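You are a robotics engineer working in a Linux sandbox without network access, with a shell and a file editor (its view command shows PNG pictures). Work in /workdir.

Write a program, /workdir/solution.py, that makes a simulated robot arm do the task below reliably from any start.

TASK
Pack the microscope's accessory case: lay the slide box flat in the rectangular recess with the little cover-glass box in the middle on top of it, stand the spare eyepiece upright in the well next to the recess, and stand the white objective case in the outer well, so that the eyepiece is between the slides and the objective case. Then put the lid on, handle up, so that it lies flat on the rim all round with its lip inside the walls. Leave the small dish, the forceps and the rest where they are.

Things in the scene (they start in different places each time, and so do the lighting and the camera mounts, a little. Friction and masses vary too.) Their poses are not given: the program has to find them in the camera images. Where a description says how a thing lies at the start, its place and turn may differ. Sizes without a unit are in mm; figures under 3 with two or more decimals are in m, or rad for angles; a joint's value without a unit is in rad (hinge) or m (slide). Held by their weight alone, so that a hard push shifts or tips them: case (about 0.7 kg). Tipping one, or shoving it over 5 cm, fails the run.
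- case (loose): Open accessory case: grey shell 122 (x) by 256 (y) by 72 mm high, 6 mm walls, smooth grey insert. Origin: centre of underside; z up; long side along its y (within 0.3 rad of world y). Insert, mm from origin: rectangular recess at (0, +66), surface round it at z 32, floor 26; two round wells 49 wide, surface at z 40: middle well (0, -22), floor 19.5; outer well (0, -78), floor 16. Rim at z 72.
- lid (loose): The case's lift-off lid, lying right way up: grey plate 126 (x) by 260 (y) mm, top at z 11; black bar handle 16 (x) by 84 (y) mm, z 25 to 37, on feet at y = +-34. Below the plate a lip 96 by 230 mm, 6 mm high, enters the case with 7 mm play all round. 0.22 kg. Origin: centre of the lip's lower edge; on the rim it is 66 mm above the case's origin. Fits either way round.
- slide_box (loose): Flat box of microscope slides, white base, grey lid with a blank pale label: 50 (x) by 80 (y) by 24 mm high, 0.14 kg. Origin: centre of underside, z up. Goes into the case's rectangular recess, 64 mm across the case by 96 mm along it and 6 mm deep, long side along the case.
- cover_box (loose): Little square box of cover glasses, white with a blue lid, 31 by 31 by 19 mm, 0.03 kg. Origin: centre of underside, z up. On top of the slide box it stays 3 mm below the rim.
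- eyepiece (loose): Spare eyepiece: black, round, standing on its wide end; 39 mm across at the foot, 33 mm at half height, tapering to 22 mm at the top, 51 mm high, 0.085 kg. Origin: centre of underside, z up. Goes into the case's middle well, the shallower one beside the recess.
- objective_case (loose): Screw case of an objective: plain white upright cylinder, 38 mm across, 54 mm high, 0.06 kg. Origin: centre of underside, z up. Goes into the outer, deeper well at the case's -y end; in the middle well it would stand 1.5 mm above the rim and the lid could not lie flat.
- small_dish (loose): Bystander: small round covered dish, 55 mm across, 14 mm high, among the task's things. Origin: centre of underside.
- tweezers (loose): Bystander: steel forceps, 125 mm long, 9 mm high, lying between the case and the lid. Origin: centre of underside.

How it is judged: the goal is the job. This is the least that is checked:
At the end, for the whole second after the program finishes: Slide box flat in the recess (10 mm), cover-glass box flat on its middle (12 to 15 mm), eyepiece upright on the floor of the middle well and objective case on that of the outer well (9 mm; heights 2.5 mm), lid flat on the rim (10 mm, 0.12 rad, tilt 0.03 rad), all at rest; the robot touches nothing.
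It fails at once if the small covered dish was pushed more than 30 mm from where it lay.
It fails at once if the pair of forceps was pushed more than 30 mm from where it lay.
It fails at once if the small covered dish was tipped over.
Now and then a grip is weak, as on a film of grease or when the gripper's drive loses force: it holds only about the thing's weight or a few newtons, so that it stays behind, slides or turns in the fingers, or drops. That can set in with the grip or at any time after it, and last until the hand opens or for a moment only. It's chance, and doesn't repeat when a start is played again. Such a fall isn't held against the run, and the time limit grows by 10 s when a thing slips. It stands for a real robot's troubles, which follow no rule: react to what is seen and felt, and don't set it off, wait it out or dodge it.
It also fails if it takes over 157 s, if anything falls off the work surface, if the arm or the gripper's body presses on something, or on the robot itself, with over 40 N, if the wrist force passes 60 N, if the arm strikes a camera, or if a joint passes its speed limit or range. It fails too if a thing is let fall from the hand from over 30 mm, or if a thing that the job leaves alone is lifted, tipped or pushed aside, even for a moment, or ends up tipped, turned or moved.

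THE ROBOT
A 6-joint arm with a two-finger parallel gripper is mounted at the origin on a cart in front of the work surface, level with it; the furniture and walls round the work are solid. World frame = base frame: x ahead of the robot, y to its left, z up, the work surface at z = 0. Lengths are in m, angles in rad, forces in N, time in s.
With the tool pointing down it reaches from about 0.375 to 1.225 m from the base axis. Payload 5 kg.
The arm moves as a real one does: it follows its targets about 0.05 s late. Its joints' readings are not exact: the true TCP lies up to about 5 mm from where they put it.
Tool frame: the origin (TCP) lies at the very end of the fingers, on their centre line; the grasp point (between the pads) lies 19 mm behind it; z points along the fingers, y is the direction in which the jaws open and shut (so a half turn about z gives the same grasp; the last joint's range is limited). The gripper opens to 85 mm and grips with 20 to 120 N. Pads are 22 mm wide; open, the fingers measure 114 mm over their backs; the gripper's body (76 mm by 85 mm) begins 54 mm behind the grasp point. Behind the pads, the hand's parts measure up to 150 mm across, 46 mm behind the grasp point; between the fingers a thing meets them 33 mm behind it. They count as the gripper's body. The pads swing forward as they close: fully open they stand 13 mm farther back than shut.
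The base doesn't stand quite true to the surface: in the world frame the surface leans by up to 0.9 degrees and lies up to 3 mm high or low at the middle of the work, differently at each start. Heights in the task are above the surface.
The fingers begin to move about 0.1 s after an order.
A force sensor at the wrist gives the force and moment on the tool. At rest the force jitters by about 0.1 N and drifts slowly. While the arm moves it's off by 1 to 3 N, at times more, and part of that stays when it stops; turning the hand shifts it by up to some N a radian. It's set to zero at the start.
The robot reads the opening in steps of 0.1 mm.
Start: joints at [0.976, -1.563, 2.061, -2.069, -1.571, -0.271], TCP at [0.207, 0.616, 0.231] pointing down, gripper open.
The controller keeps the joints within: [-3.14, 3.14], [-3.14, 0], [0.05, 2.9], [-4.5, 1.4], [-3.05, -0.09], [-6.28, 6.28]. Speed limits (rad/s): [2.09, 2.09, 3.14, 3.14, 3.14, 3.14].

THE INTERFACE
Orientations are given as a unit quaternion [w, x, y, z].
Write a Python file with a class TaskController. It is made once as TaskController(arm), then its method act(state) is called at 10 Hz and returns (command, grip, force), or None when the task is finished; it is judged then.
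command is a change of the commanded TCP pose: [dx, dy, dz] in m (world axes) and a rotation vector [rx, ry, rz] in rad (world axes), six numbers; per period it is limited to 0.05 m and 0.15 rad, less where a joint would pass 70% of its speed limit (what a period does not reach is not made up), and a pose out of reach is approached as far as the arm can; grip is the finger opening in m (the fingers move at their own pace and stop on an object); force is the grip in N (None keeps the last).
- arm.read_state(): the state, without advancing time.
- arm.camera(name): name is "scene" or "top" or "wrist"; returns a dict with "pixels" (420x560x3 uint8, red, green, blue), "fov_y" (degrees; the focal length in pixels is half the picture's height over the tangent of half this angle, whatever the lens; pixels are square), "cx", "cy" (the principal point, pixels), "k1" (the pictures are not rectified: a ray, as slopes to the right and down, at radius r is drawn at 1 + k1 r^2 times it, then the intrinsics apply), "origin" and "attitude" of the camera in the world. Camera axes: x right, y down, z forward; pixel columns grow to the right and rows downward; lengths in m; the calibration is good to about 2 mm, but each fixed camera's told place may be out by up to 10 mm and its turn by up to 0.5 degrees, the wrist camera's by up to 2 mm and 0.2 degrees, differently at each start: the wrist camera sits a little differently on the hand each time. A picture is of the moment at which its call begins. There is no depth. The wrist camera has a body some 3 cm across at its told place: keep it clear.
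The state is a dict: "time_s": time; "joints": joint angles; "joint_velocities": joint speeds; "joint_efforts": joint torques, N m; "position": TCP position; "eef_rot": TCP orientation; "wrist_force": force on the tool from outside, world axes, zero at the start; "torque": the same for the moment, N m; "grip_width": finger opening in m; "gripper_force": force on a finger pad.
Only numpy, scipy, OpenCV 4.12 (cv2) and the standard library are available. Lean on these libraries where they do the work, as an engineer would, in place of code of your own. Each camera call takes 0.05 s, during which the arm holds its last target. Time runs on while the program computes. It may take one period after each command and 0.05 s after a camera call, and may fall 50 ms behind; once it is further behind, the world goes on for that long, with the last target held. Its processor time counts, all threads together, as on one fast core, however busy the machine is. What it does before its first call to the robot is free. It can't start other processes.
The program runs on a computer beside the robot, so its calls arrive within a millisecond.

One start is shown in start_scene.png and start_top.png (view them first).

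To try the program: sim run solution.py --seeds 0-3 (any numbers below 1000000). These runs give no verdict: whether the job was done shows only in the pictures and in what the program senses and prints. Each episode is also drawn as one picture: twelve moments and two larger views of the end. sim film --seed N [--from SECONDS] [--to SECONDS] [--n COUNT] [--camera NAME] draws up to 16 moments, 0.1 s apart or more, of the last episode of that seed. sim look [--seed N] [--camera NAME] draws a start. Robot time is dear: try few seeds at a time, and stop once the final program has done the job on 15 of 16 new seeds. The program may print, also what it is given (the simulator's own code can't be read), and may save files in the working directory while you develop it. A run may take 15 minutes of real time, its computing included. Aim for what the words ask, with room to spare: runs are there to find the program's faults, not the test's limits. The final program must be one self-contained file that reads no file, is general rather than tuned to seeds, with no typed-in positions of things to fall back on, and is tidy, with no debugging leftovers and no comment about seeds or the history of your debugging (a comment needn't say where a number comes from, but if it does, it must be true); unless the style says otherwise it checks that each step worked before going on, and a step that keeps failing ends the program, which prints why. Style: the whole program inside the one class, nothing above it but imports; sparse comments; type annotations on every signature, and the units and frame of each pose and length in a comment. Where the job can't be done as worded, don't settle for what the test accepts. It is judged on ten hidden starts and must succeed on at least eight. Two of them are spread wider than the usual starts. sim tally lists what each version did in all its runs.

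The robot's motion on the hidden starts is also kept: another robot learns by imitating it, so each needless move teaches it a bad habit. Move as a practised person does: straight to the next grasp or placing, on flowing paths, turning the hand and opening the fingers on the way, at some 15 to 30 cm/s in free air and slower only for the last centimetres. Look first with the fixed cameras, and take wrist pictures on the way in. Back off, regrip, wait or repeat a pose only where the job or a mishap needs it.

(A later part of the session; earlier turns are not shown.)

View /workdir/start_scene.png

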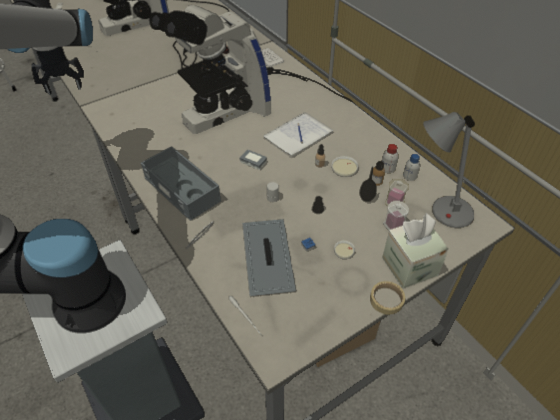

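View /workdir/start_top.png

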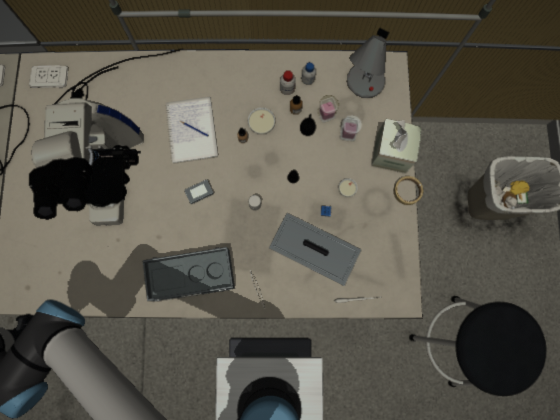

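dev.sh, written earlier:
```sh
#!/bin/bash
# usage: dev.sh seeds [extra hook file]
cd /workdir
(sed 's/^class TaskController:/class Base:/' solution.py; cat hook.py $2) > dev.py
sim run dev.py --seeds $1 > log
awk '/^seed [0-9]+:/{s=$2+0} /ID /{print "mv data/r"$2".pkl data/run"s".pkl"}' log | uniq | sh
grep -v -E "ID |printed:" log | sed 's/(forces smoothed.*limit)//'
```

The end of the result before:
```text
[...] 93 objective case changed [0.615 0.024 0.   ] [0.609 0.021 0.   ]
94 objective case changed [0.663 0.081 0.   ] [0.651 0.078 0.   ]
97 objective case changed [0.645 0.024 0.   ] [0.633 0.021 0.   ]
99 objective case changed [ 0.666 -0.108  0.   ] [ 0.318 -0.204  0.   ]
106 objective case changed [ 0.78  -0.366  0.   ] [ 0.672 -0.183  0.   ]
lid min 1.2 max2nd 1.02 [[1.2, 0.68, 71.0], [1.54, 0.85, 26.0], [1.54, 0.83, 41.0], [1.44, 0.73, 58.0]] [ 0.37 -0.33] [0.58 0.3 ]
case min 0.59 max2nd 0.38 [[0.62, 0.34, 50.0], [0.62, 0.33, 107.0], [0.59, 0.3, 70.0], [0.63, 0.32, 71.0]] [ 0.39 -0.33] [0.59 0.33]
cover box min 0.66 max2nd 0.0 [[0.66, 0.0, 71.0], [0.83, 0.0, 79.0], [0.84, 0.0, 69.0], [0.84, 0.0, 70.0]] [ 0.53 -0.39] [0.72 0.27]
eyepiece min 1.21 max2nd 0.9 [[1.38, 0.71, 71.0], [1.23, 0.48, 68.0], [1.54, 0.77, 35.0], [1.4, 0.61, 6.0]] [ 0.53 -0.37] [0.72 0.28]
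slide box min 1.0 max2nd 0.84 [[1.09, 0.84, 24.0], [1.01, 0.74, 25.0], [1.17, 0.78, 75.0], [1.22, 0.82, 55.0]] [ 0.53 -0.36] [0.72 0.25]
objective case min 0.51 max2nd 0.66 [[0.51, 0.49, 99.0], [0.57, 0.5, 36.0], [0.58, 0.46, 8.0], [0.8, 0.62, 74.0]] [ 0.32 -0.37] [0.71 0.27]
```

```bash
cd /workdir && python3 - <<'E'
from ed import *
rep('''(0.054, [0], 0.4, [("white", (36,), (52,), 1)])''','''(0.027, [0], 0.4, [("white", (40,), (66,), 1)])''')
save()
E
python3 t6.py | tail -8; cat > t7.py <<'E'
from sv import *
r0=pickle.load(open('res0.pkl','rb'));out=[];tiles=[]
for s,d in starts():
    if s in(71,106):continue
    c=make(d,False);o=[]
    for cam in('top','scene'):
        v=c.view(d[cam]);g=c.bench+(0,0,.027)
        col=cv2.remap(v.pixels,c.project(v,g).astype(np.float32),None,1)
        L=cv2.transform(np.log(col.astype(np.float32)+8),c.OPPONENTS);L-=np.median(L[c.work_area],axis=0)
        m=np.linalg.norm(g[...,:2]-r0[s]['objective case'][:2],axis=-1)<.014
        o+=list(np.median(L[m],0))
    out.append([s]+o)
out=np.array(out);np.set_printoptions(precision=3,suppress=True)
print(np.percentile(out,[0,5,50,95,100],axis=0)); print(out[np.argsort(out[:,2])[:6]])
E
python3 t7.py
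```

```text
105 objective case changed [ 0.708 -0.147  0.   ] [ 0.714 -0.15   0.   ]
106 objective case changed [ 0.78  -0.366  0.   ] [ 0.672 -0.183  0.   ]
lid min 1.2 max2nd 1.02 [[1.2, 0.68, 71.0], [1.54, 0.85, 26.0], [1.54, 0.83, 41.0], [1.44, 0.73, 58.0]] [ 0.37 -0.33] [0.58 0.3 ]
case min 0.59 max2nd 0.38 [[0.62, 0.34, 50.0], [0.62, 0.33, 107.0], [0.59, 0.3, 70.0], [0.63, 0.32, 71.0]] [ 0.39 -0.33] [0.59 0.33]
cover box min 0.66 max2nd 0.0 [[0.66, 0.0, 71.0], [0.83, 0.0, 79.0], [0.84, 0.0, 69.0], [0.84, 0.0, 70.0]] [ 0.53 -0.39] [0.72 0.27]
eyepiece min 1.21 max2nd 0.9 [[1.38, 0.71, 71.0], [1.23, 0.48, 68.0], [1.54, 0.77, 35.0], [1.4, 0.61, 6.0]] [ 0.53 -0.37] [0.72 0.28]
slide box min 1.0 max2nd 0.84 [[1.09, 0.84, 24.0], [1.01, 0.74, 25.0], [1.17, 0.78, 75.0], [1.22, 0.82, 55.0]] [ 0.53 -0.36] [0.72 0.25]
objective case min 0.5 max2nd 0.7 [[0.5, 0.48, 99.0], [0.78, 0.45, 8.0], [0.84, 0.49, 36.0], [0.94, 0.59, 45.0]] [ 0.55 -0.37] [0.72 0.27]
[[  0.      0.075   0.065  -0.053  -0.798  -0.003  -0.014]
 [  5.25    0.123   0.072  -0.02   -0.616   0.035  -0.01 ]
 [ 52.5     0.181   0.08   -0.008  -0.318   0.066  -0.006]
 [100.75    0.237   0.174   0.016   0.135   0.084  -0.002]
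 [107.      0.305   0.188   0.031   0.153   0.113   0.01 ]]
[[41.     0.166  0.065 -0.01  -0.547  0.066 -0.005]
 [78.     0.187  0.069 -0.008  0.024  0.043 -0.003]
 [68.     0.151  0.07  -0.009 -0.048  0.057 -0.003]
 [17.     0.192  0.071 -0.009 -0.454  0.075 -0.009]
 [35.     0.174  0.072 -0.007 -0.102  0.067 -0.004]
 [72.     0.179  0.072 -0.009 -0.066  0.028 -0.002]]
```

```bash
cd /workdir && python3 - <<'E'
from ed import *
rep('''ramp(tint, 0.02, 0.05) * ramp(-tint, -0.25, -0.15) * ramp(-green, -0.03, -0.015) * (1 - dark)''','''ramp(tint, 0.02, 0.05) * ramp(-green, -0.06, -0.035) * (1 - dark)''')
rep('''(0.027, [0], 0.4, [("white", (40,), (66,), 1)])''','''(0.027, [0], 0.4, [("white", (40,), (76,), 1)])''')
save()
E
sed -i 's/>0.006/>0.009/; s/M.setdefault(n,\[\]).append((sc.max(),sc\[far\].max(),s))/M.setdefault(n,[]).append((sc.max(),sc[far].max(),s,*c.bench.reshape(-1,3)[(sc*far).argmax()][:2]))/' t6.py; python3 t6.py | tail -18
```

```text
71 eyepiece changed None [ 0.594 -0.039  0.   ]
71 slide box changed None [ 5.31244994e-01 -1.77861328e-01  9.52582046e-10]
71 objective case changed None [0.594 0.048 0.   ]
106 objective case changed [ 0.78  -0.366  0.   ] [ 0.672 -0.183  0.   ]
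lid min 1.2 max2nd 1.02 [[1.2, 0.68, 71.0, 0.63, 0.27], [1.54, 0.85, 26.0, 0.51, 0.37], [1.54, 0.83, 41.0, 0.45, 0.36], [1.44, 0.73, 58.0, 0.46, -0.16]] [ 0.37 -0.33] [0.58 0.3 ]
case min 0.59 max2nd 0.38 [[0.62, 0.34, 50.0, 0.79, 0.2], [0.62, 0.33, 107.0, 0.56, -0.19], [0.59, 0.3, 70.0, 0.79, 0.23], [0.63, 0.32, 71.0, 0.79, 0.2]] [ 0.39 -0.33] [0.59 0.33]
cover box min 0.66 max2nd 0.0 [[0.66, 0.0, 71.0, 0.4, 0.11], [0.83, 0.0, 79.0, 0.37, -0.13], [0.84, 0.0, 69.0, 0.73, 0.14], [0.84, 0.0, 70.0, 0.39, 0.14]] [ 0.53 -0.39] [0.72 0.27]
eyepiece min 1.21 max2nd 0.9 [[1.38, 0.71, 71.0, 0.63, -0.08], [1.23, 0.48, 68.0, 0.58, -0.28], [1.54, 0.77, 35.0, 0.58, 0.11], [1.4, 0.61, 6.0, 0.64, -0.27]] [ 0.53 -0.37] [0.72 0.28]
slide box min 1.0 max2nd 0.84 [[1.09, 0.84, 24.0, 0.79, -0.35], [1.01, 0.74, 25.0, 0.79, -0.37], [1.17, 0.78, 75.0, 0.79, -0.37], [1.22, 0.82, 55.0, 0.79, -0.36]] [ 0.53 -0.36] [0.72 0.25]
objective case min 1.04 max2nd 0.84 [[1.04, 0.64, 45.0, 0.78, 0.29], [1.13, 0.72, 100.0, 0.76, 0.28], [1.21, 0.79, 99.0, 0.65, -0.21], [1.17, 0.72, 0.0, 0.78, 0.3]] [ 0.55 -0.37] [0.72 0.27]
```

```bash
cd /workdir && python3 - <<'E'
from ed import *
rep('''            if name in self.ROUND:  # the scene camera sees their sides, give or take its calibration
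                side = self.match(terms, self.cues(scene, grid + (0, 0, 0.03), free), turns)[0]
''','''            if name not in ("lid", "case"):  # the scene camera seconds it, give or take its calibration
                side = self.match(terms, self.cues(scene, grid + (0, 0, height), free), turns).max(0)
''')
save()
E
python3 t6.py | tail -8; python3 sv.py
```

View /workdir/m2.png

```text
71 objective case changed None [0.594 0.048 0.   ]
106 objective case changed [ 0.78  -0.366  0.   ] [ 0.672 -0.183  0.   ]
lid min 1.2 max2nd 1.02 [[1.2, 0.68, 71.0, 0.63, 0.27], [1.54, 0.85, 26.0, 0.51, 0.37], [1.54, 0.83, 41.0, 0.45, 0.36], [1.44, 0.73, 58.0, 0.46, -0.16]] [ 0.37 -0.33] [0.58 0.3 ]
case min 0.59 max2nd 0.38 [[0.62, 0.34, 50.0, 0.79, 0.2], [0.62, 0.33, 107.0, 0.56, -0.19], [0.59, 0.3, 70.0, 0.79, 0.23], [0.63, 0.32, 71.0, 0.79, 0.2]] [ 0.39 -0.33] [0.59 0.33]
cover box min 0.96 max2nd 0.44 [[0.96, 0.42, 103.0, 0.56, -0.38], [0.98, 0.43, 40.0, 0.58, 0.08], [1.04, 0.43, 78.0, 0.57, -0.28], [1.1, 0.43, 32.0, 0.56, 0.04]] [ 0.53 -0.39] [0.72 0.27]
eyepiece min 1.21 max2nd 0.9 [[1.39, 0.74, 71.0, 0.63, -0.07], [1.24, 0.48, 68.0, 0.58, -0.28], [1.55, 0.77, 35.0, 0.58, 0.11], [1.4, 0.61, 6.0, 0.64, -0.27]] [ 0.53 -0.37] [0.72 0.28]
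slide box min 1.35 max2nd 1.15 [[1.37, 0.99, 25.0, 0.79, 0.19], [1.55, 1.15, 24.0, 0.79, -0.35], [1.35, 0.88, 78.0, 0.64, -0.15], [1.35, 0.84, 10.0, 0.79, 0.3]] [ 0.53 -0.36] [0.72 0.25]
objective case min 1.04 max2nd 0.84 [[1.04, 0.65, 45.0, 0.78, 0.29], [1.11, 0.72, 100.0, 0.76, 0.28], [1.21, 0.78, 99.0, 0.65, -0.21], [1.17, 0.72, 0.0, 0.78, 0.3]] [ 0.55 -0.37] [0.72 0.27]
dt 0.48301054400000254
```

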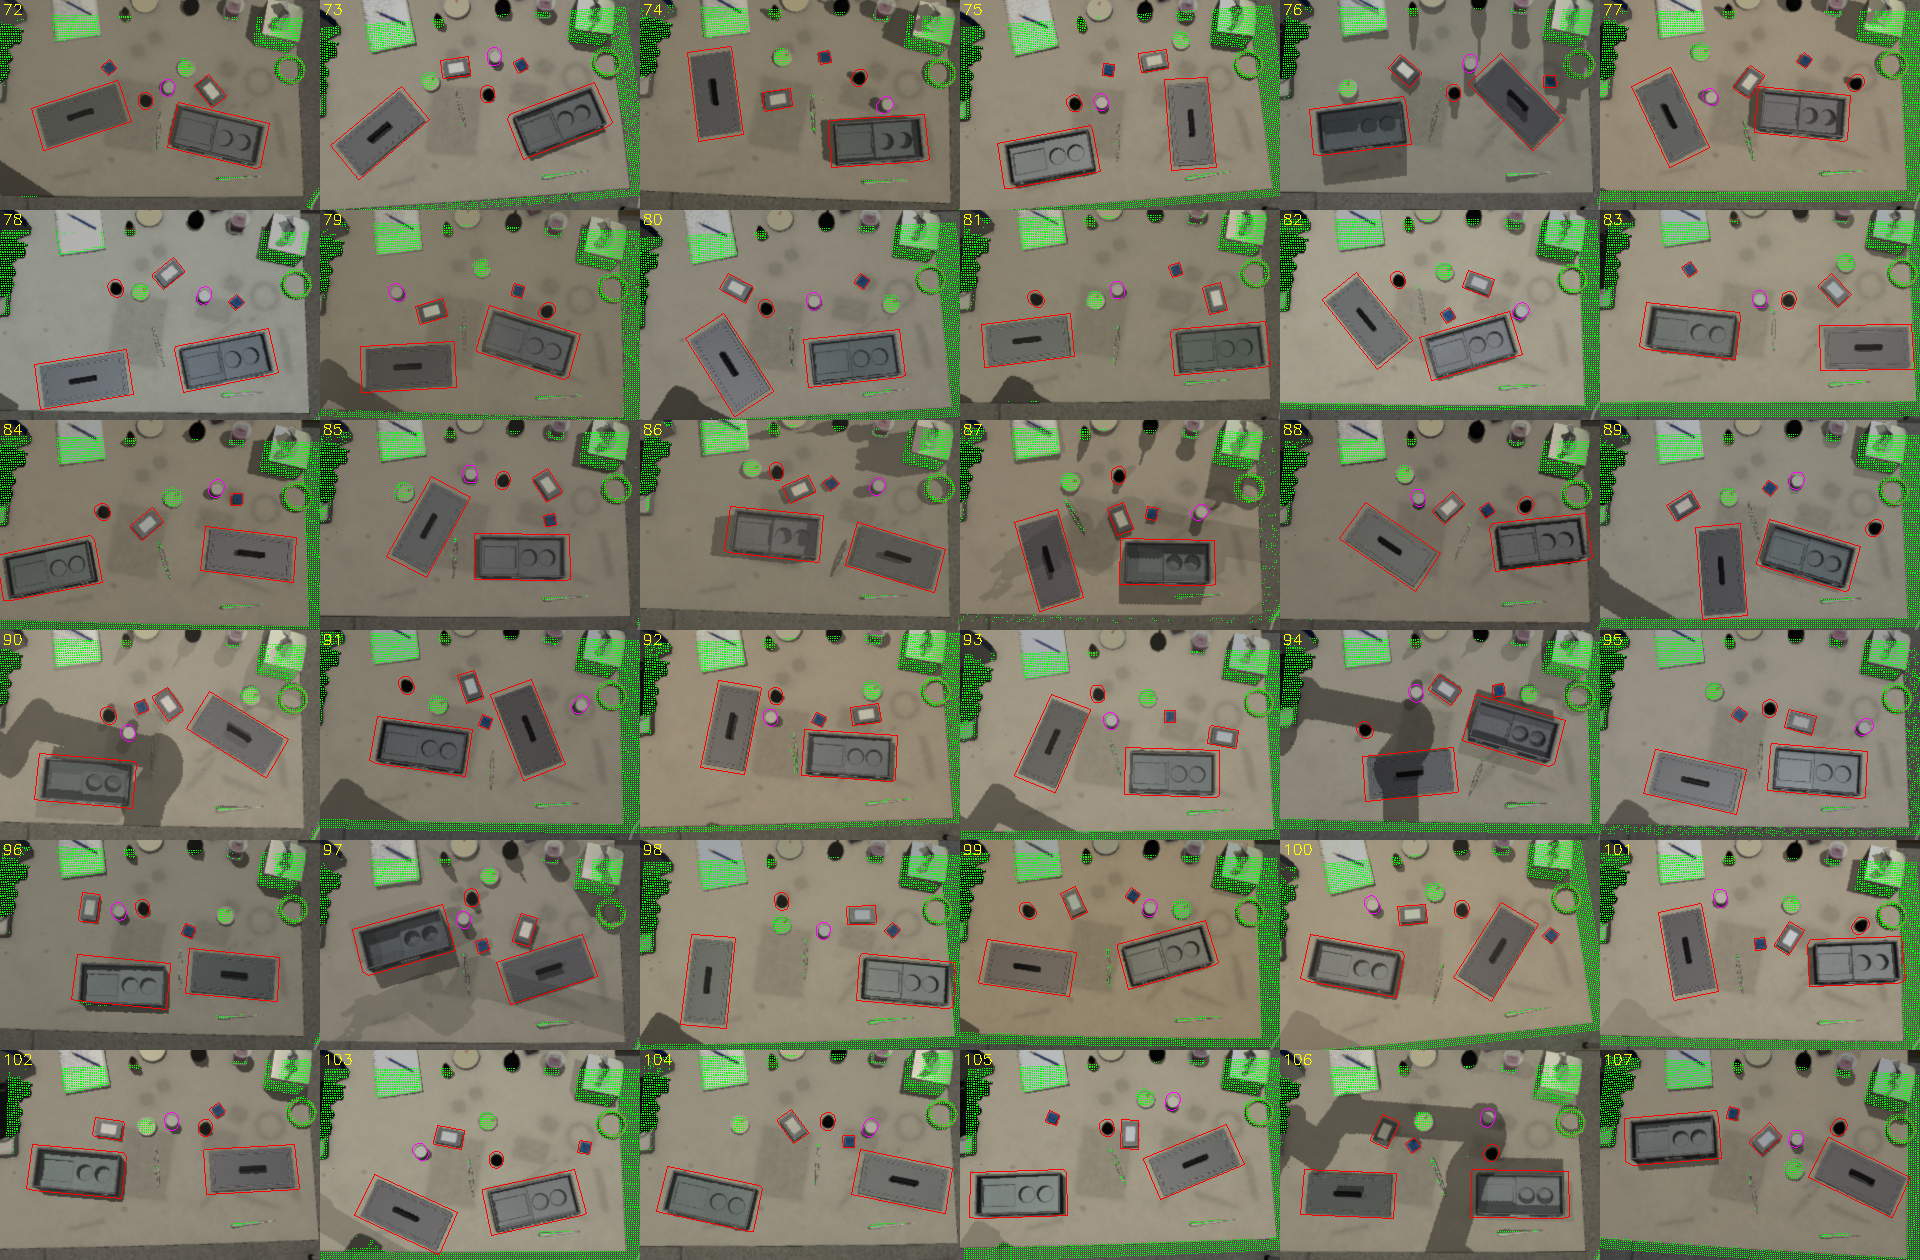

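```bash
cd /workdir && python3 - <<'E'
from ed import *
rep("            self.dbg[name]=scores\n","")
rep("        self.dbg={}\n","")
rep('np.pi / 24), 1.0, [','np.pi / 24), 0.8, [')
rep('"cover box": (0.019, [0], 0.4,','"cover box": (0.019, [0], 0.5,')
rep('"eyepiece": (0.025, [0], 0.5,','"eyepiece": (0.025, [0], 0.7,')
rep('np.pi / 12), 0.5, [("grey"','np.pi / 12), 0.7, [("grey"')
rep('"objective case": (0.027, [0], 0.4,','"objective case": (0.027, [0], 0.6,')
rep('f"the top camera does not show the {name}"','f"the fixed cameras do not show the {name}"')
rep('''        if self.crowding(goal, grasp.opening, self.obstacles(name, 0.13)) > 10:
            felt = max(felt, self.ground(goal) + 0.075 - goal[2])
''','''        near = self.obstacles(name, 0.13)
        while felt < 0.07 and self.crowding(goal + (0, 0, felt, 0, 0), grasp.opening, near) > 10:
            felt += 0.012
''')
rep('"""Finds everything with the top camera,','"""Finds everything with the fixed cameras,')
save()
E
cat > t8.py <<'E'
from sv import *
out=[]
for s,d in starts():
    c=make(d)
    for n in c.JOB:
        g=c.choose_grasp(n); k=c.crowding(g.stance,g.opening,c.obstacles(n,.13)); k0=c.crowding(g.stance,g.opening,np.zeros((0,3)))
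        if k>3: print(s,n,round(k,1),round(k0,1),g.stance.round(2),round(g.stance[3]-c.packing_yaw(),2))
        c.poses[n]=c.seat(n);c.moved.add(n);c.stance=np.r_[c.poses[n][:3,3],c.packing_yaw(),0]
E
python3 t8.py
```

```text
24 slide box 8.9 0.0 [ 0.6  -0.04  0.01  0.18  0.  ] 1.73
24 cover box 6.2 0.0 [ 0.58 -0.3   0.01 -2.68  0.  ] -1.13
55 slide box 7.6 0.0 [ 0.59 -0.02  0.01  0.33  0.  ] 2.07
58 cover box 7.2 0.0 [ 0.58 -0.09  0.01 -2.55  0.  ] -0.81
65 slide box 4.7 0.0 [ 0.57 -0.14  0.01 -0.23  0.  ] 1.5
77 slide box 16.9 0.0 [ 0.62  0.03  0.01 -0.62  0.  ] 1.05
105 slide box 4.3 0.0 [ 0.62 -0.01  0.01 -3.2   0.21] -1.63
```

```bash
cd /workdir && python3 - <<'E'
from ed import *
rep('''        point = self.apply(pose, np.array([0, 0, height + 0.01 * lean]))
        spacing''','''        spacing''')
rep('''            yield self.Grasp(np.r_[point, yaw, lean], opening, 10 * sideways_tilt)
''','''            for off_centre in (0, -0.01, 0.01, -0.02, 0.02) if name == "slide box" else (0,):
                point = self.apply(pose, np.array([0, off_centre, height + 0.01 * lean]))
                yield self.Grasp(np.r_[point, yaw, lean], opening, 10 * sideways_tilt + 200 * abs(off_centre))
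''')
save()
E
python3 t8.py; ./dev.sh 24,71,77,106; python3 st.py 24 71 77 106
```

```text
24 slide box 8.9 0.0 [ 0.6  -0.04  0.01  0.18  0.  ] 1.73
24 cover box 6.2 0.0 [ 0.58 -0.3   0.01 -2.68  0.  ] -1.13
55 slide box 7.6 0.0 [ 0.59 -0.02  0.01  0.33  0.  ] 2.07
58 cover box 7.2 0.0 [ 0.58 -0.09  0.01 -2.55  0.  ] -0.81
77 slide box 8.9 0.0 [ 0.63  0.02  0.01 -0.62  0.  ] 1.05
seed 24: ran (42.92 s, 0.57 s of it while the program computed)
  peaks : {'wrist_N': 13.06, 'joint_speed': 0.64}
    5.4 s, slide box: it slipped out of the fingers
    The case is packed and closed.
seed 71: ran (40.83 s, 0.42 s of it while the program computed)
  peaks : {'wrist_N': 15.54, 'joint_speed': 0.57}
    The case is packed and closed.
seed 77: ran (36.52 s, 0.42 s of it while the program computed)
  peaks : {'wrist_N': 21.04, 'joint_speed': 0.51}
    The case is packed and closed.
seed 106: ran (38.82 s, 0.42 s of it while the program computed)
  peaks : {'wrist_N': 15.02, 'joint_speed': 0.32}
    The case is packed and closed.
seed 24 drawn, picture: /workdir/pics/film_152_24.png
seed 71 drawn, picture: /workdir/pics/film_152_71.png
seed 77 drawn, picture: /workdir/pics/film_152_77.png
seed 106 drawn, picture: /workdir/pics/film_152_106.png
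4 run
24 case range [0.7 0.7 0.9 9.8] cpu max 0.178
 run 71 gf dip 13.425 8.37090477347374
71 case range [0.3 0.9 1.6 1.5] cpu max 0.064
77 case range [0.9 5.8 5.8 4.2] cpu max 0.085
106 case range [0.5 1.5 0.9 3.1] cpu max 0.070
early cover                        n  4 mean -0.20 min -4.60 max  2.20
early eyepiece                     n  4 mean -0.40 min -2.40 max  2.60
early lid                          n  4 mean -1.85 min -2.00 max -1.70
early objective                    n  4 mean -0.85 min -2.60 max  1.90
early slide                        n  4 mean -0.20 min -1.70 max  1.10
q confirm cover box                n  4 mean  0.99 min  0.97 max  1.00
q confirm eyepiece                 n  4 mean  0.87 min  0.80 max  0.94
q confirm lid                      n  4 mean  0.88 min  0.80 max  0.91
q confirm objective case           n  4 mean  0.74 min  0.72 max  0.78
q confirm slide box                n  4 mean  0.77 min  0.73 max  0.83
q inspect_hold cover box           n  8 mean  0.99 min  0.93 max  1.00
q inspect_hold eyepiece            n  8 mean  0.88 min  0.80 max  0.98
q inspect_hold lid                 n  8 mean  0.80 min  0.70 max  0.88
q inspect_hold objective case      n  8 mean  0.72 min  0.64 max  0.80
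q inspect_hold slide box           n  8 mean  0.74 min  0.66 max  0.78
q locate cover box                 n  8 mean  0.99 min  0.98 max  1.00
q locate eyepiece                  n  8 mean  0.94 min  0.82 max  1.00
q locate lid                       n  8 mean  0.80 min  0.53 max  0.95
q locate objective case            n  8 mean  0.83 min  0.75 max  0.93
q locate slide box                 n 10 mean  0.90 min  0.81 max  1.00
q track_case case                  n 50 mean  0.53 min  0.28 max  0.69
q try_rest slide box               n  1 mean  0.86 min  0.86 max  0.86
xy cover box                       n  4 mean  0.76 min  0.28 max  1.20
xy eyepiece                        n  4 mean  0.40 min  0.30 max  0.49
xy lid                             n  4 mean  0.44 min  0.09 max  0.75
xy objective case                  n  4 mean  0.80 min  0.36 max  1.29
xy slide box                       n  4 mean  0.55 min  0.17 max  1.28
z cover box                        n  4 mean  0.15 min -3.12 max  2.13
z eyepiece                         n  4 mean  0.26 min -2.24 max  3.83
z lid                              n  4 mean -0.98 min -1.24 max -0.53
z objective case                   n  4 mean -0.24 min -2.44 max  2.87
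z slide box                        n  4 mean  0.93 min -1.56 max  3.56
```

```bash
cd /workdir && python3 rep.py 77 | grep -E "case  |touch|confirm"; python3 rep.py 24 | grep -E "track_case|touch"; python3 rep.py 77 5 10 >/dev/null
```

View /workdir/o.png

```text
6.37 track_case   case           n1 q0.29 at [ 503.7 -143.7   -3.8] d [-0.1  0.1 -0.3] r [ 0.    -0.     0.001]
6.62 track_case   case           n1 q0.42 at [ 503.6 -145.2   -4.1] d [-0.5 -1.3 -0.6] r [-0.     0.    -0.002]
7.77 touch slide box early 1.1 width 49.6
8.37 confirm      slide box      n1 q0.73 at [ 0.3 67.2 29.6] d [0.6 1.1 2. ] r [ 0.001 -0.    -0.006]
8.37 track_case   case           n2 q0.29 at [ 503.5 -145.6   -4.8] d [-0.1 -0.4 -0.7] r [-0.     0.    -0.001]
8.37 track_case   case           n1 q0.28 at [ 503.4 -147.    -4.2] d [-0.1 -0.5 -0.1] r [ 0.    -0.    -0.002]
12.42 track_case   case           n2 q0.33 at [ 503.6 -144.7   -4.1] d [ 0.   0.5 -0. ] r [-0.     0.    -0.001]
12.67 track_case   case           n3 q0.50 at [ 503.7 -144.1   -4.2] d [ 0.1  0.6 -0.1] r [-0.     0.     0.002]
13.52 touch cover box early 2.2 width 30.5
14.02 confirm      cover box      n1 q0.97 at [ 0.9 66.9 52.1] d [ 1.   0.8 -0.3] r [-0.002  0.001 -0.009]
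14.02 track_case   case           n4 q0.29 at [ 503.8 -143.9   -3.9] d [0.2 0.2 0.3] r [-0.     0.    -0.001]
14.02 track_case   case           n1 q0.40 at [ 503.8 -141.3   -4.9] d [ 0.2  0.2 -0.6] r [ 0.     0.    -0.001]
18.17 track_case   case           n2 q0.29 at [ 503.6 -142.    -6.9] d [-0.2 -0.7 -2. ] r [-0.     0.    -0.001]
18.17 track_case   case           n1 q0.40 at [ 503.4 -142.3   -4.3] d [-0.4  0.7  0.6] r [-0.     0.     0.001]
18.42 track_case   case           n2 q0.56 at [ 503.8 -144.4   -4.3] d [ 0.3 -2.1 -0.1] r [-0.  0.  0.]
19.37 touch eyepiece early 2.6 width 27.4
19.97 confirm      eyepiece       n1 q0.81 at [  0.4 -22.2  23.3] d [ 0.5 -0.3  0.3] r [0.001 0.    0.   ]
19.97 track_case   case           n3 q0.43 at [ 503.7 -145.2   -3.9] d [-0.1 -0.8  0.5] r [-0.  0. -0.]
24.92 track_case   case           n4 q0.44 at [ 503.8 -145.2   -3.7] d [ 0.1 -0.   0.2] r [-0.001  0.     0.001]
25.17 track_case   case           n4 q0.56 at [ 503.9 -145.3   -4.2] d [ 0.1 -0.1 -0.4] r [-0.001  0.     0.   ]
26.32 touch objective case early 1.9 width 37.1
26.92 confirm      objective case n1 q0.73 at [  0.4 -77.   18.9] d [0.6 0.9 0.4] r [-0.002  0.001 -0.   ]
26.92 track_case   case           n4 q0.53 at [ 504.4 -145.2   -1. ] d [0.4 0.1 3.1] r [-0.001  0.    -0.002]
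34.27 touch lid early -2.0 width 15.6
35.17 confirm      lid            n1 q0.89 at [-0.5 -0.6 65. ] d [-0.4 -0.6  0.3] r [-0.006  0.01  -0.004]
10.37 track_case   case           n1 q0.60 at [ 434.6 -262.6   -4.5] d [-1.3  0.4 -3.8] r [-0.     0.    -0.016]
10.62 track_case   case           n2 q0.61 at [ 434.3 -263.1   -5.1] d [-0.3 -0.5 -0.7] r [ 0.     0.    -0.004]
11.97 touch slide box early -0.4 width 49.4
12.57 track_case   case           n3 q0.57 at [ 434.3 -263.2   -5. ] d [-0.  -0.1  0.2] r [ 0.001 -0.    -0.002]
16.92 track_case   case           n4 q0.63 at [ 434.3 -263.2   -5. ] d [-0. -0.  0.] r [ 0.001 -0.     0.001]
17.17 track_case   case           n4 q0.60 at [ 434.3 -263.2   -4.8] d [-0.   0.1  0.2] r [ 0.002 -0.    -0.   ]
18.12 touch cover box early 1.2 width 30.5
18.62 track_case   case           n4 q0.61 at [ 434.4 -263.    -4.5] d [0.1 0.2 0.2] r [ 0.002 -0.001 -0.001]
22.57 track_case   case           n4 q0.64 at [ 434.4 -263.    -4.4] d [ 0.  -0.   0.1] r [ 0.002 -0.001  0.   ]
22.92 track_case   case           n4 q0.60 at [ 434.4 -263.    -4.5] d [-0.   0.  -0.1] r [ 0.002 -0.001 -0.002]
24.57 touch eyepiece early -2.4 width 28.4
25.17 track_case   case           n4 q0.68 at [ 434.3 -263.    -4.8] d [-0.  -0.  -0.3] r [ 0.002 -0.    -0.001]
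30.92 track_case   case           n4 q0.65 at [ 434.1 -263.2   -5.3] d [-0.3 -0.1 -0.5] r [-0.    -0.     0.003]
31.17 track_case   case           n4 q0.69 at [ 433.9 -263.2   -5.1] d [-0.2 -0.1  0.2] r [-0.    -0.     0.001]
32.92 touch objective case early -2.6 width 37.1
33.52 track_case   case           n4 q0.66 at [ 434.  -263.1   -5.2] d [ 0.1  0.1 -0. ] r [ 0.    -0.    -0.001]
40.67 touch lid early -1.9 width 15.6
```

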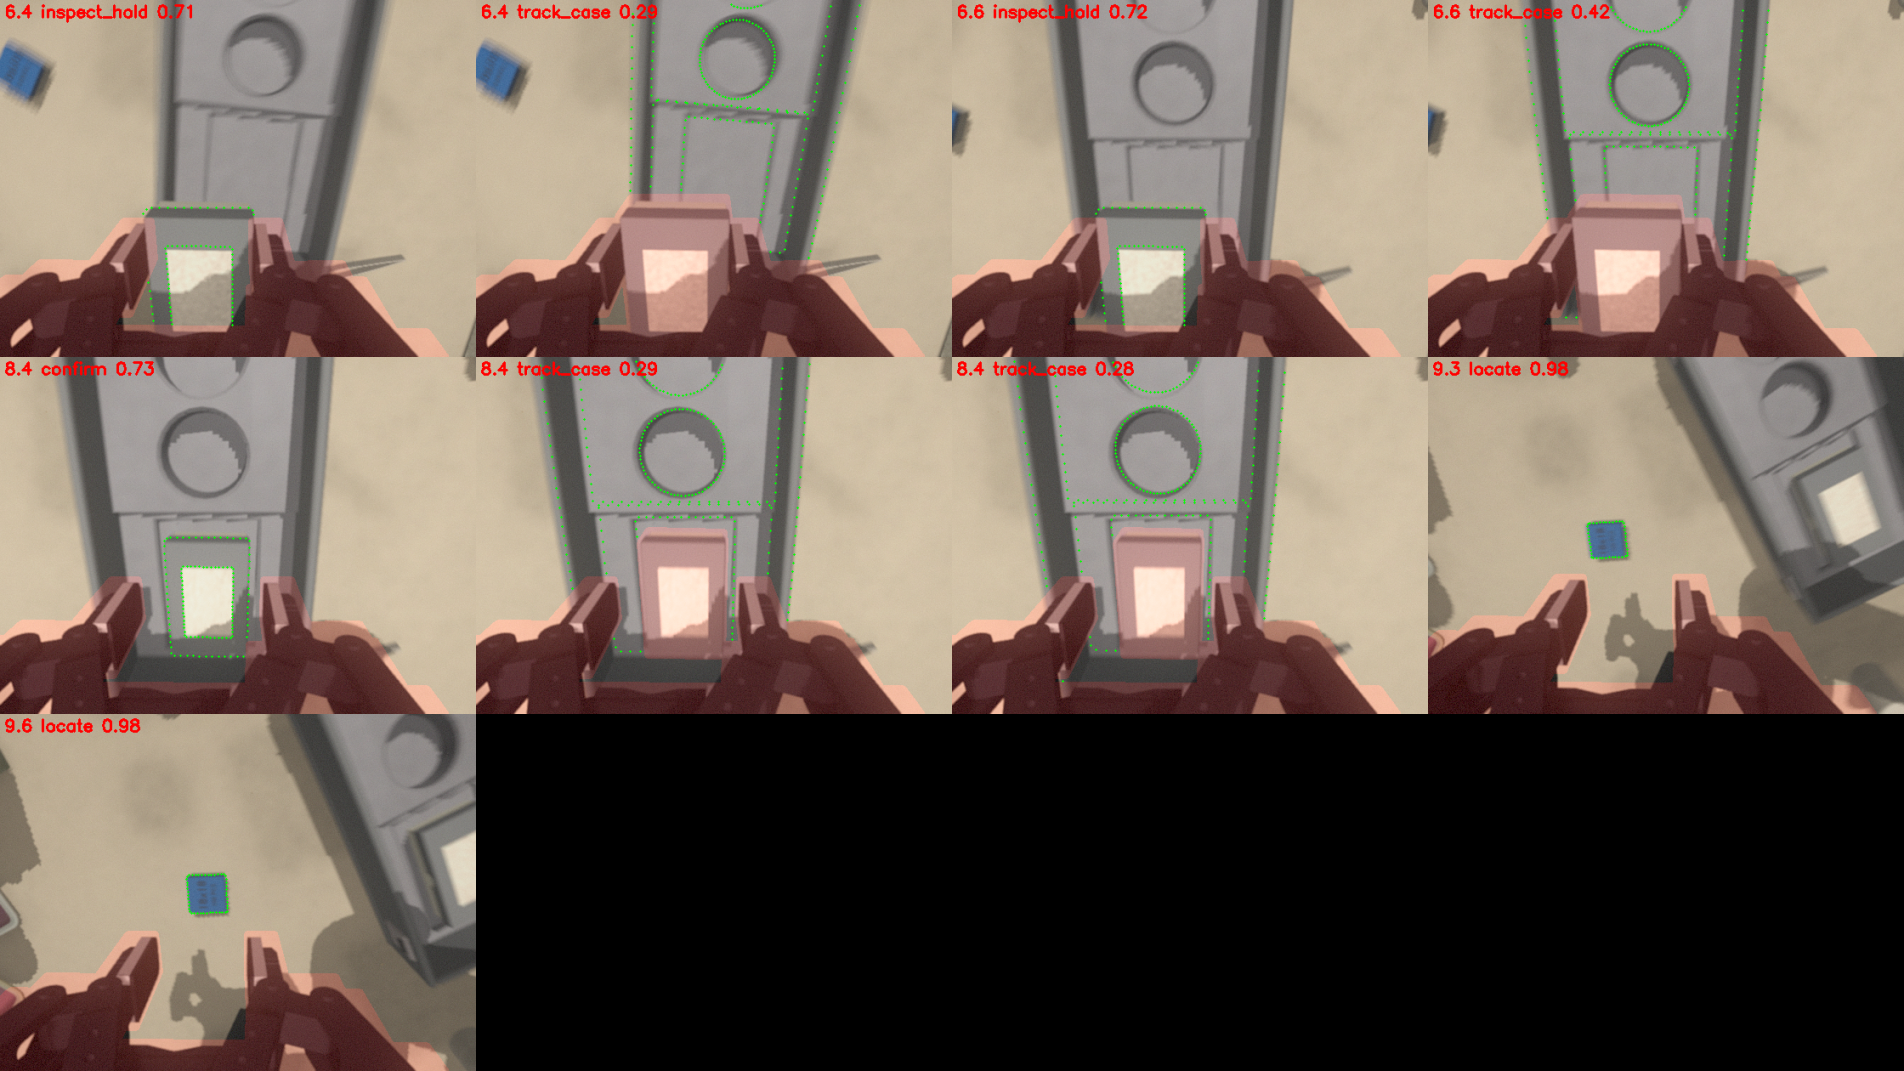

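```bash
cd /workdir && cat > t9.py <<'E'
import pickle,numpy as np,cv2,solution
c=solution.TaskController(None)
tiles=[]
for z in (.040,.032,.072):
  row=[]
  for seeds in ([24],[77],[71],[100,101,102,103,104,105,106,107,24,71,1,2,3,4,5,7,8,9]):
    acc=0;n=0
    for s in seeds:
        d=pickle.load(open(f'data/run{s}.pkl','rb'))
        F=[f for f in d['fits'] if f['by']=='track_case']
        pose=F[-2]['p']
        for f in (F[1:2]+F[-2:-1]):
            v=c.view(d['shots'][f['idx'][-1]][1]);v.origin=f['origin']
            X,Y=np.meshgrid(np.arange(70,-70,-.33),np.arange(-135,135,.33))
            uv=c.project(v,c.apply(pose,np.dstack([X,Y,X*0+z*1000])/1000)).astype(np.float32)
            bl=np.unpackbits(f['blind']).reshape(420,560)
            m=cv2.remap(1-bl,uv,None,0).astype(np.float32)
            im=cv2.remap(v.pixels.mean(2).astype(np.float32),uv,None,1); im*=110/np.median(im[m>0])
            acc=acc+im*m;n=n+m
    im=np.dstack([np.clip(acc/(n+1e-6)*1.3,0,255).astype(np.uint8)]*3)
    for p in c.marks['case']+[c.prism((122,256),72,72),c.prism((110,244),72,72)]:
        if abs(p[0,2]-z)<1e-4:
            for q in np.linspace(p,np.roll(p,1,0),2 if len(p)>4 else 20).reshape(-1,3): cv2.circle(im,(round((70-q[0]*1000)/.33),round((q[1]*1000+135)/.33)),1,(0,0,255),-1)
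    row.append(im)
  tiles.append(row)
cv2.imwrite('o.png',np.vstack([np.hstack(tiles[0]),np.hstack([tiles[1][0],tiles[1][3],tiles[2][1],tiles[2][3]])]))
E
python3 t9.py
```

View /workdir/o.png

```text
Traceback (most recent call last):
  File "/workdir/t9.py", line 11, in <module>
    pose=F[-2]['p']
         ~^^^^
IndexError: list index out of range
```

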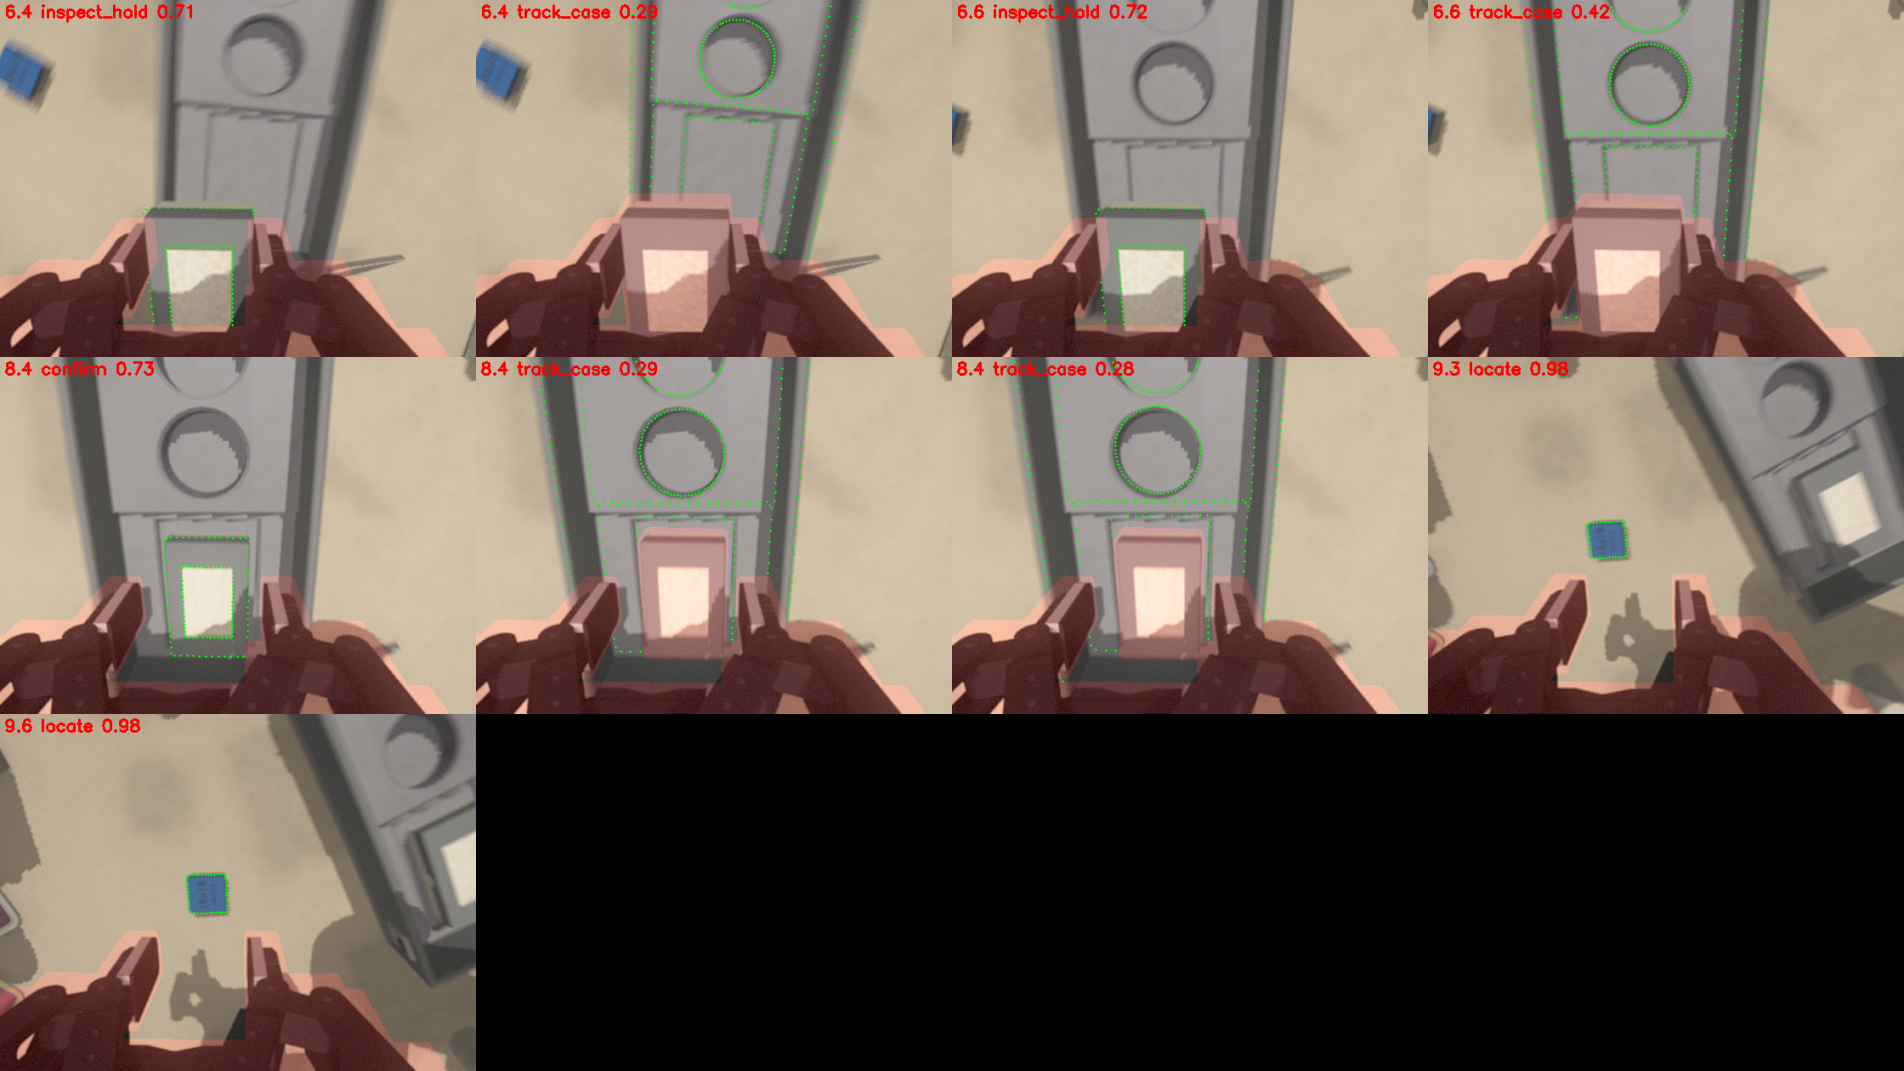

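```bash
cd /workdir && sed -i 's/,24,71,1,2,3,4,5,7,8,9\]/,24,71]/' t9.py && python3 t9.py
```

View /workdir/o.png

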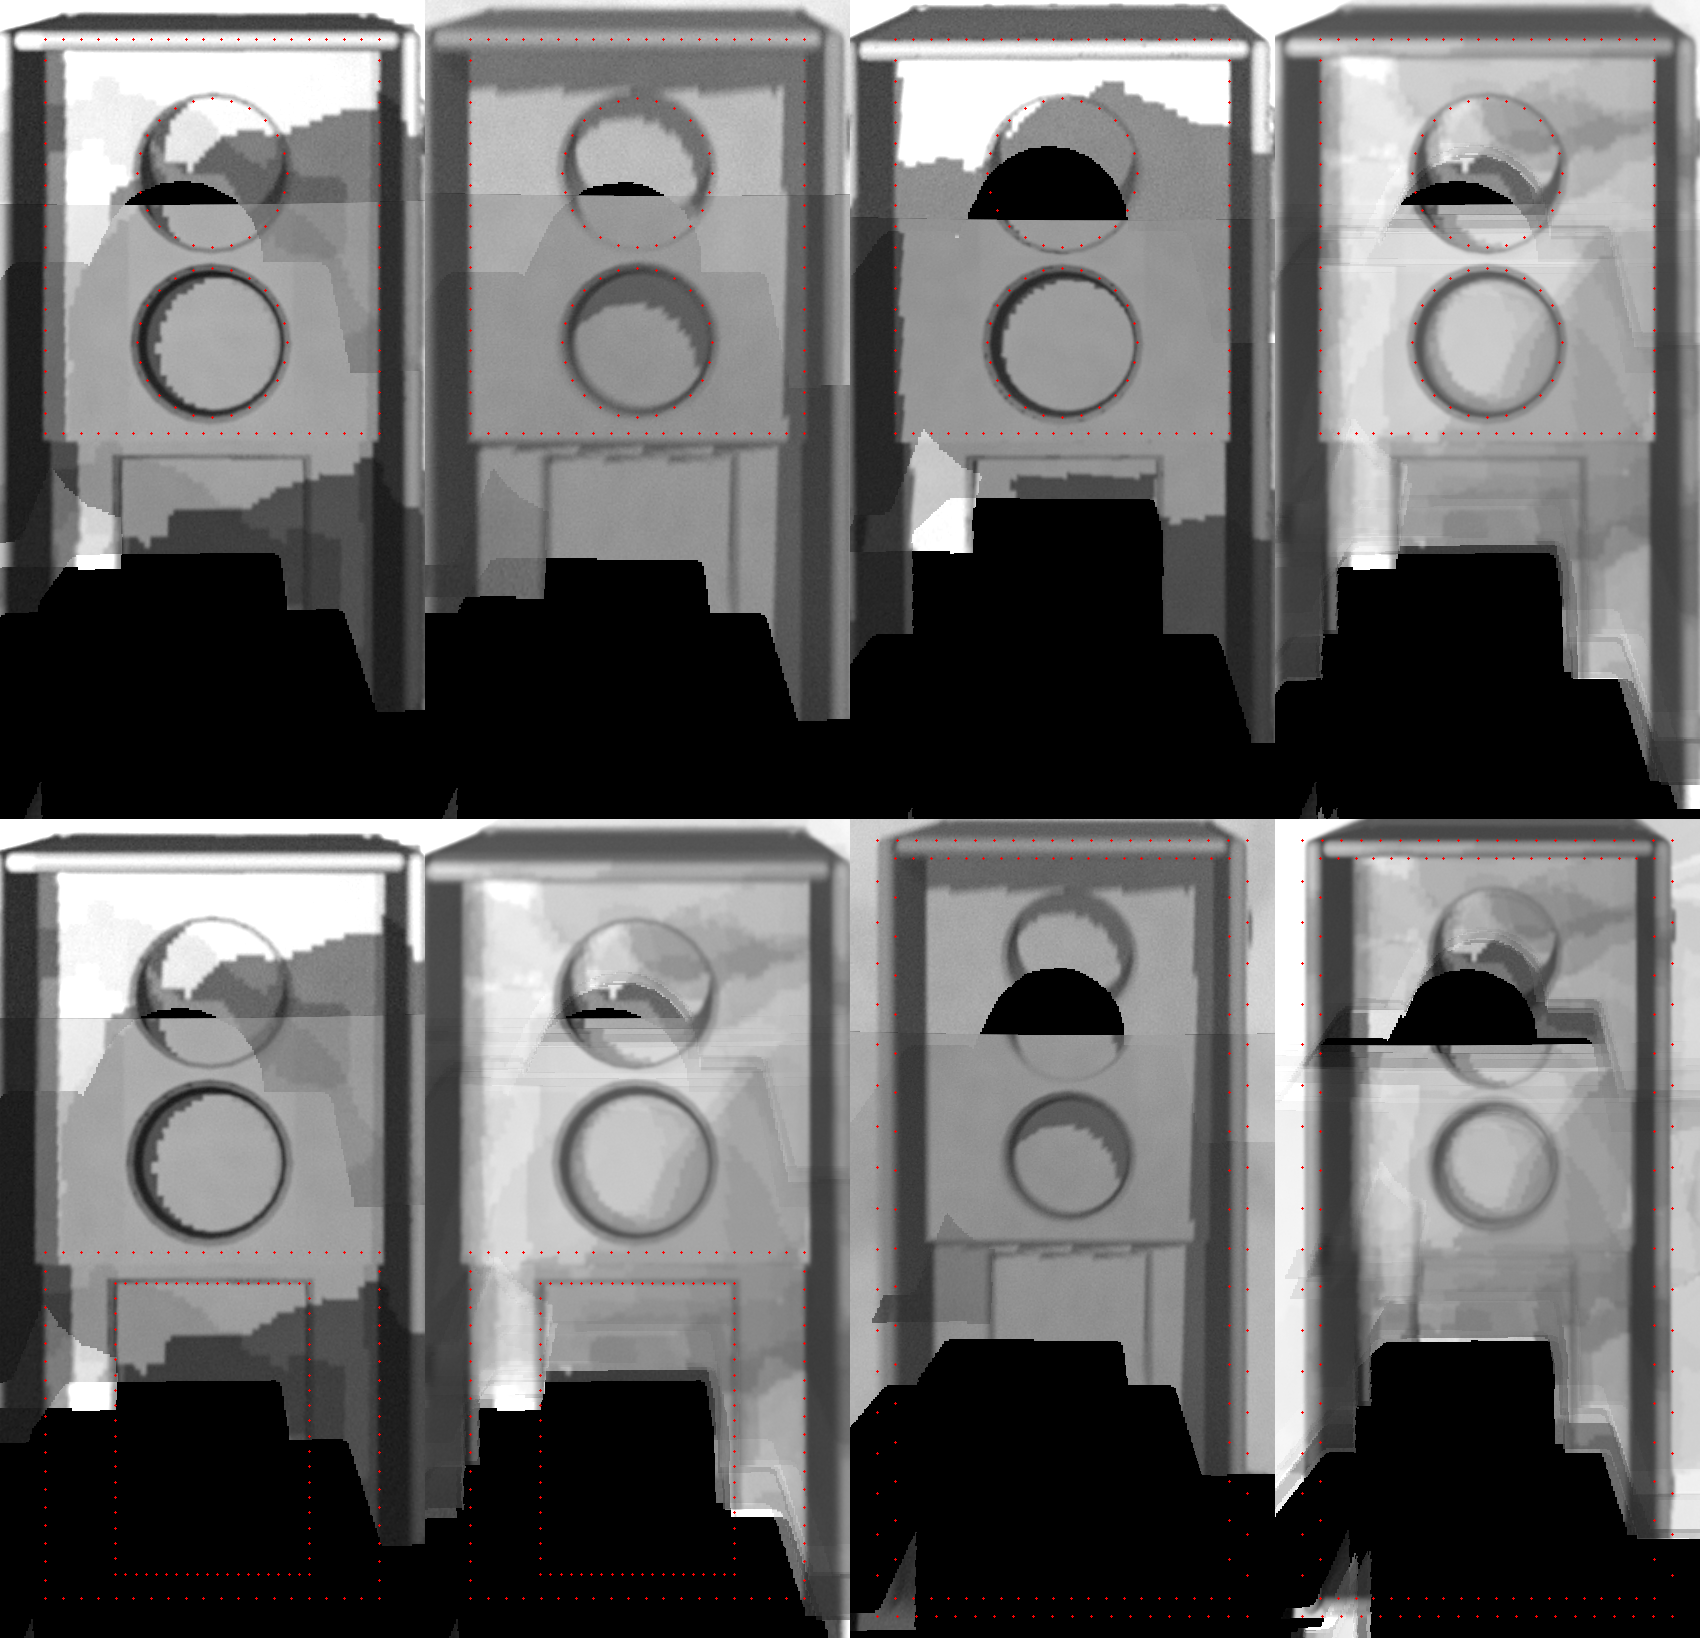

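```bash
cd /workdir && cat > t10.py <<'E'
import pickle,numpy as np,cv2,solution
c=solution.TaskController(None)
D=[]
for s in [100,101,102,103,104,105,106,107,24,71,77,10,21]:
    d=pickle.load(open(f'data/run{s}.pkl','rb'));F=[f for f in d['fits'] if f['by']=='track_case'];V={}
    for f in F[:14]:
        v=c.view(d['shots'][f['idx'][-1]][1]);v.origin=f['origin'];v.blind=np.unpackbits(f['blind']).reshape(420,560);V[f['idx'][-1]]=v
    D.append((s,F[-2]['p'],list(V.values())))
def test(label,marks,sil=((122,256),0,70)):
    c.marks['case']=[c.prism(*p) for p in marks];c.solids['case']=[c.prism(*sil)]
    rng=np.random.default_rng(0);Q=[];E=[];M=[]
    for s,p,V in D:
        R=[]
        for v in V:
            p0=p.copy();p0[:3,3]+=rng.uniform(-1,1,3)*(.008,.008,.002)
            p1=c.search('case',p0,v,(.015,.015));p1,q=c.fit('case',p1,[v],(.003,.003,.003,0,0,.01));Q.append(q);R.append((np.linalg.inv(p)@p1)[:3,3]*1000)
        R=np.array(R);E+=list(R-np.median(R,0));M.append(np.median(R,0))
    E=np.array(E);print(label,'q %.2f min %.2f'%(np.mean(Q),np.min(Q)),'rms',E.std(0).round(2),'max',abs(E).max(0).round(1),'shift',np.mean(M,0).round(1))
test('old',c.MARKS['case'])
def m(w=(52.5,),r=(67,99),st=10.5):
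    return [((110,122-st),32,32,(0,(122+st)/2)),((110,122+st),40,40,(0,(st-122)/2)),(r,32,32,(0,66))]+[((x,),40-(52.5-x)/2*(len(w)>1),40-(52.5-x)/2*(len(w)>1),(0,y)) for x in w for y in(-22,-78)]
test('step',m((49,),(64,96)))
test('52.5',m());test('52',m((52,),(66,98)));test('both',m((52.5,49)))
test('rim',m((52,),(66,98))+[((110,244),70,70)])
test('sil72',m((52,),(66,98)),((121,255),0,70))
E
python3 t10.py
```

```text
old q 0.58 min 0.27 rms [0.77 1.1  0.83] max [2.6 7.7 3.5] shift [ 0.2  0.3 -0.1]
step q 0.59 min 0.32 rms [0.77 0.7  0.88] max [2.6 2.5 3.7] shift [ 0.2  0.4 -0.1]
52.5 q 0.58 min 0.34 rms [0.76 0.63 0.75] max [2.6 3.4 3.2] shift [ 0.2  0.3 -0.2]
52 q 0.56 min 0.35 rms [0.77 0.51 0.72] max [2.6 2.5 3.3] shift [ 0.2  0.3 -0.4]
both q 0.56 min 0.29 rms [0.76 0.57 0.79] max [2.6 3.  3.7] shift [ 0.2  0.3 -0.1]
rim q 0.56 min 0.34 rms [0.77 0.53 0.73] max [2.6 2.5 3.3] shift [ 0.2  0.4 -0.4]
sil72 q 0.60 min 0.35 rms [0.75 0.69 0.66] max [2.6 3.5 3.3] shift [0.2 0.1 0.9]
```

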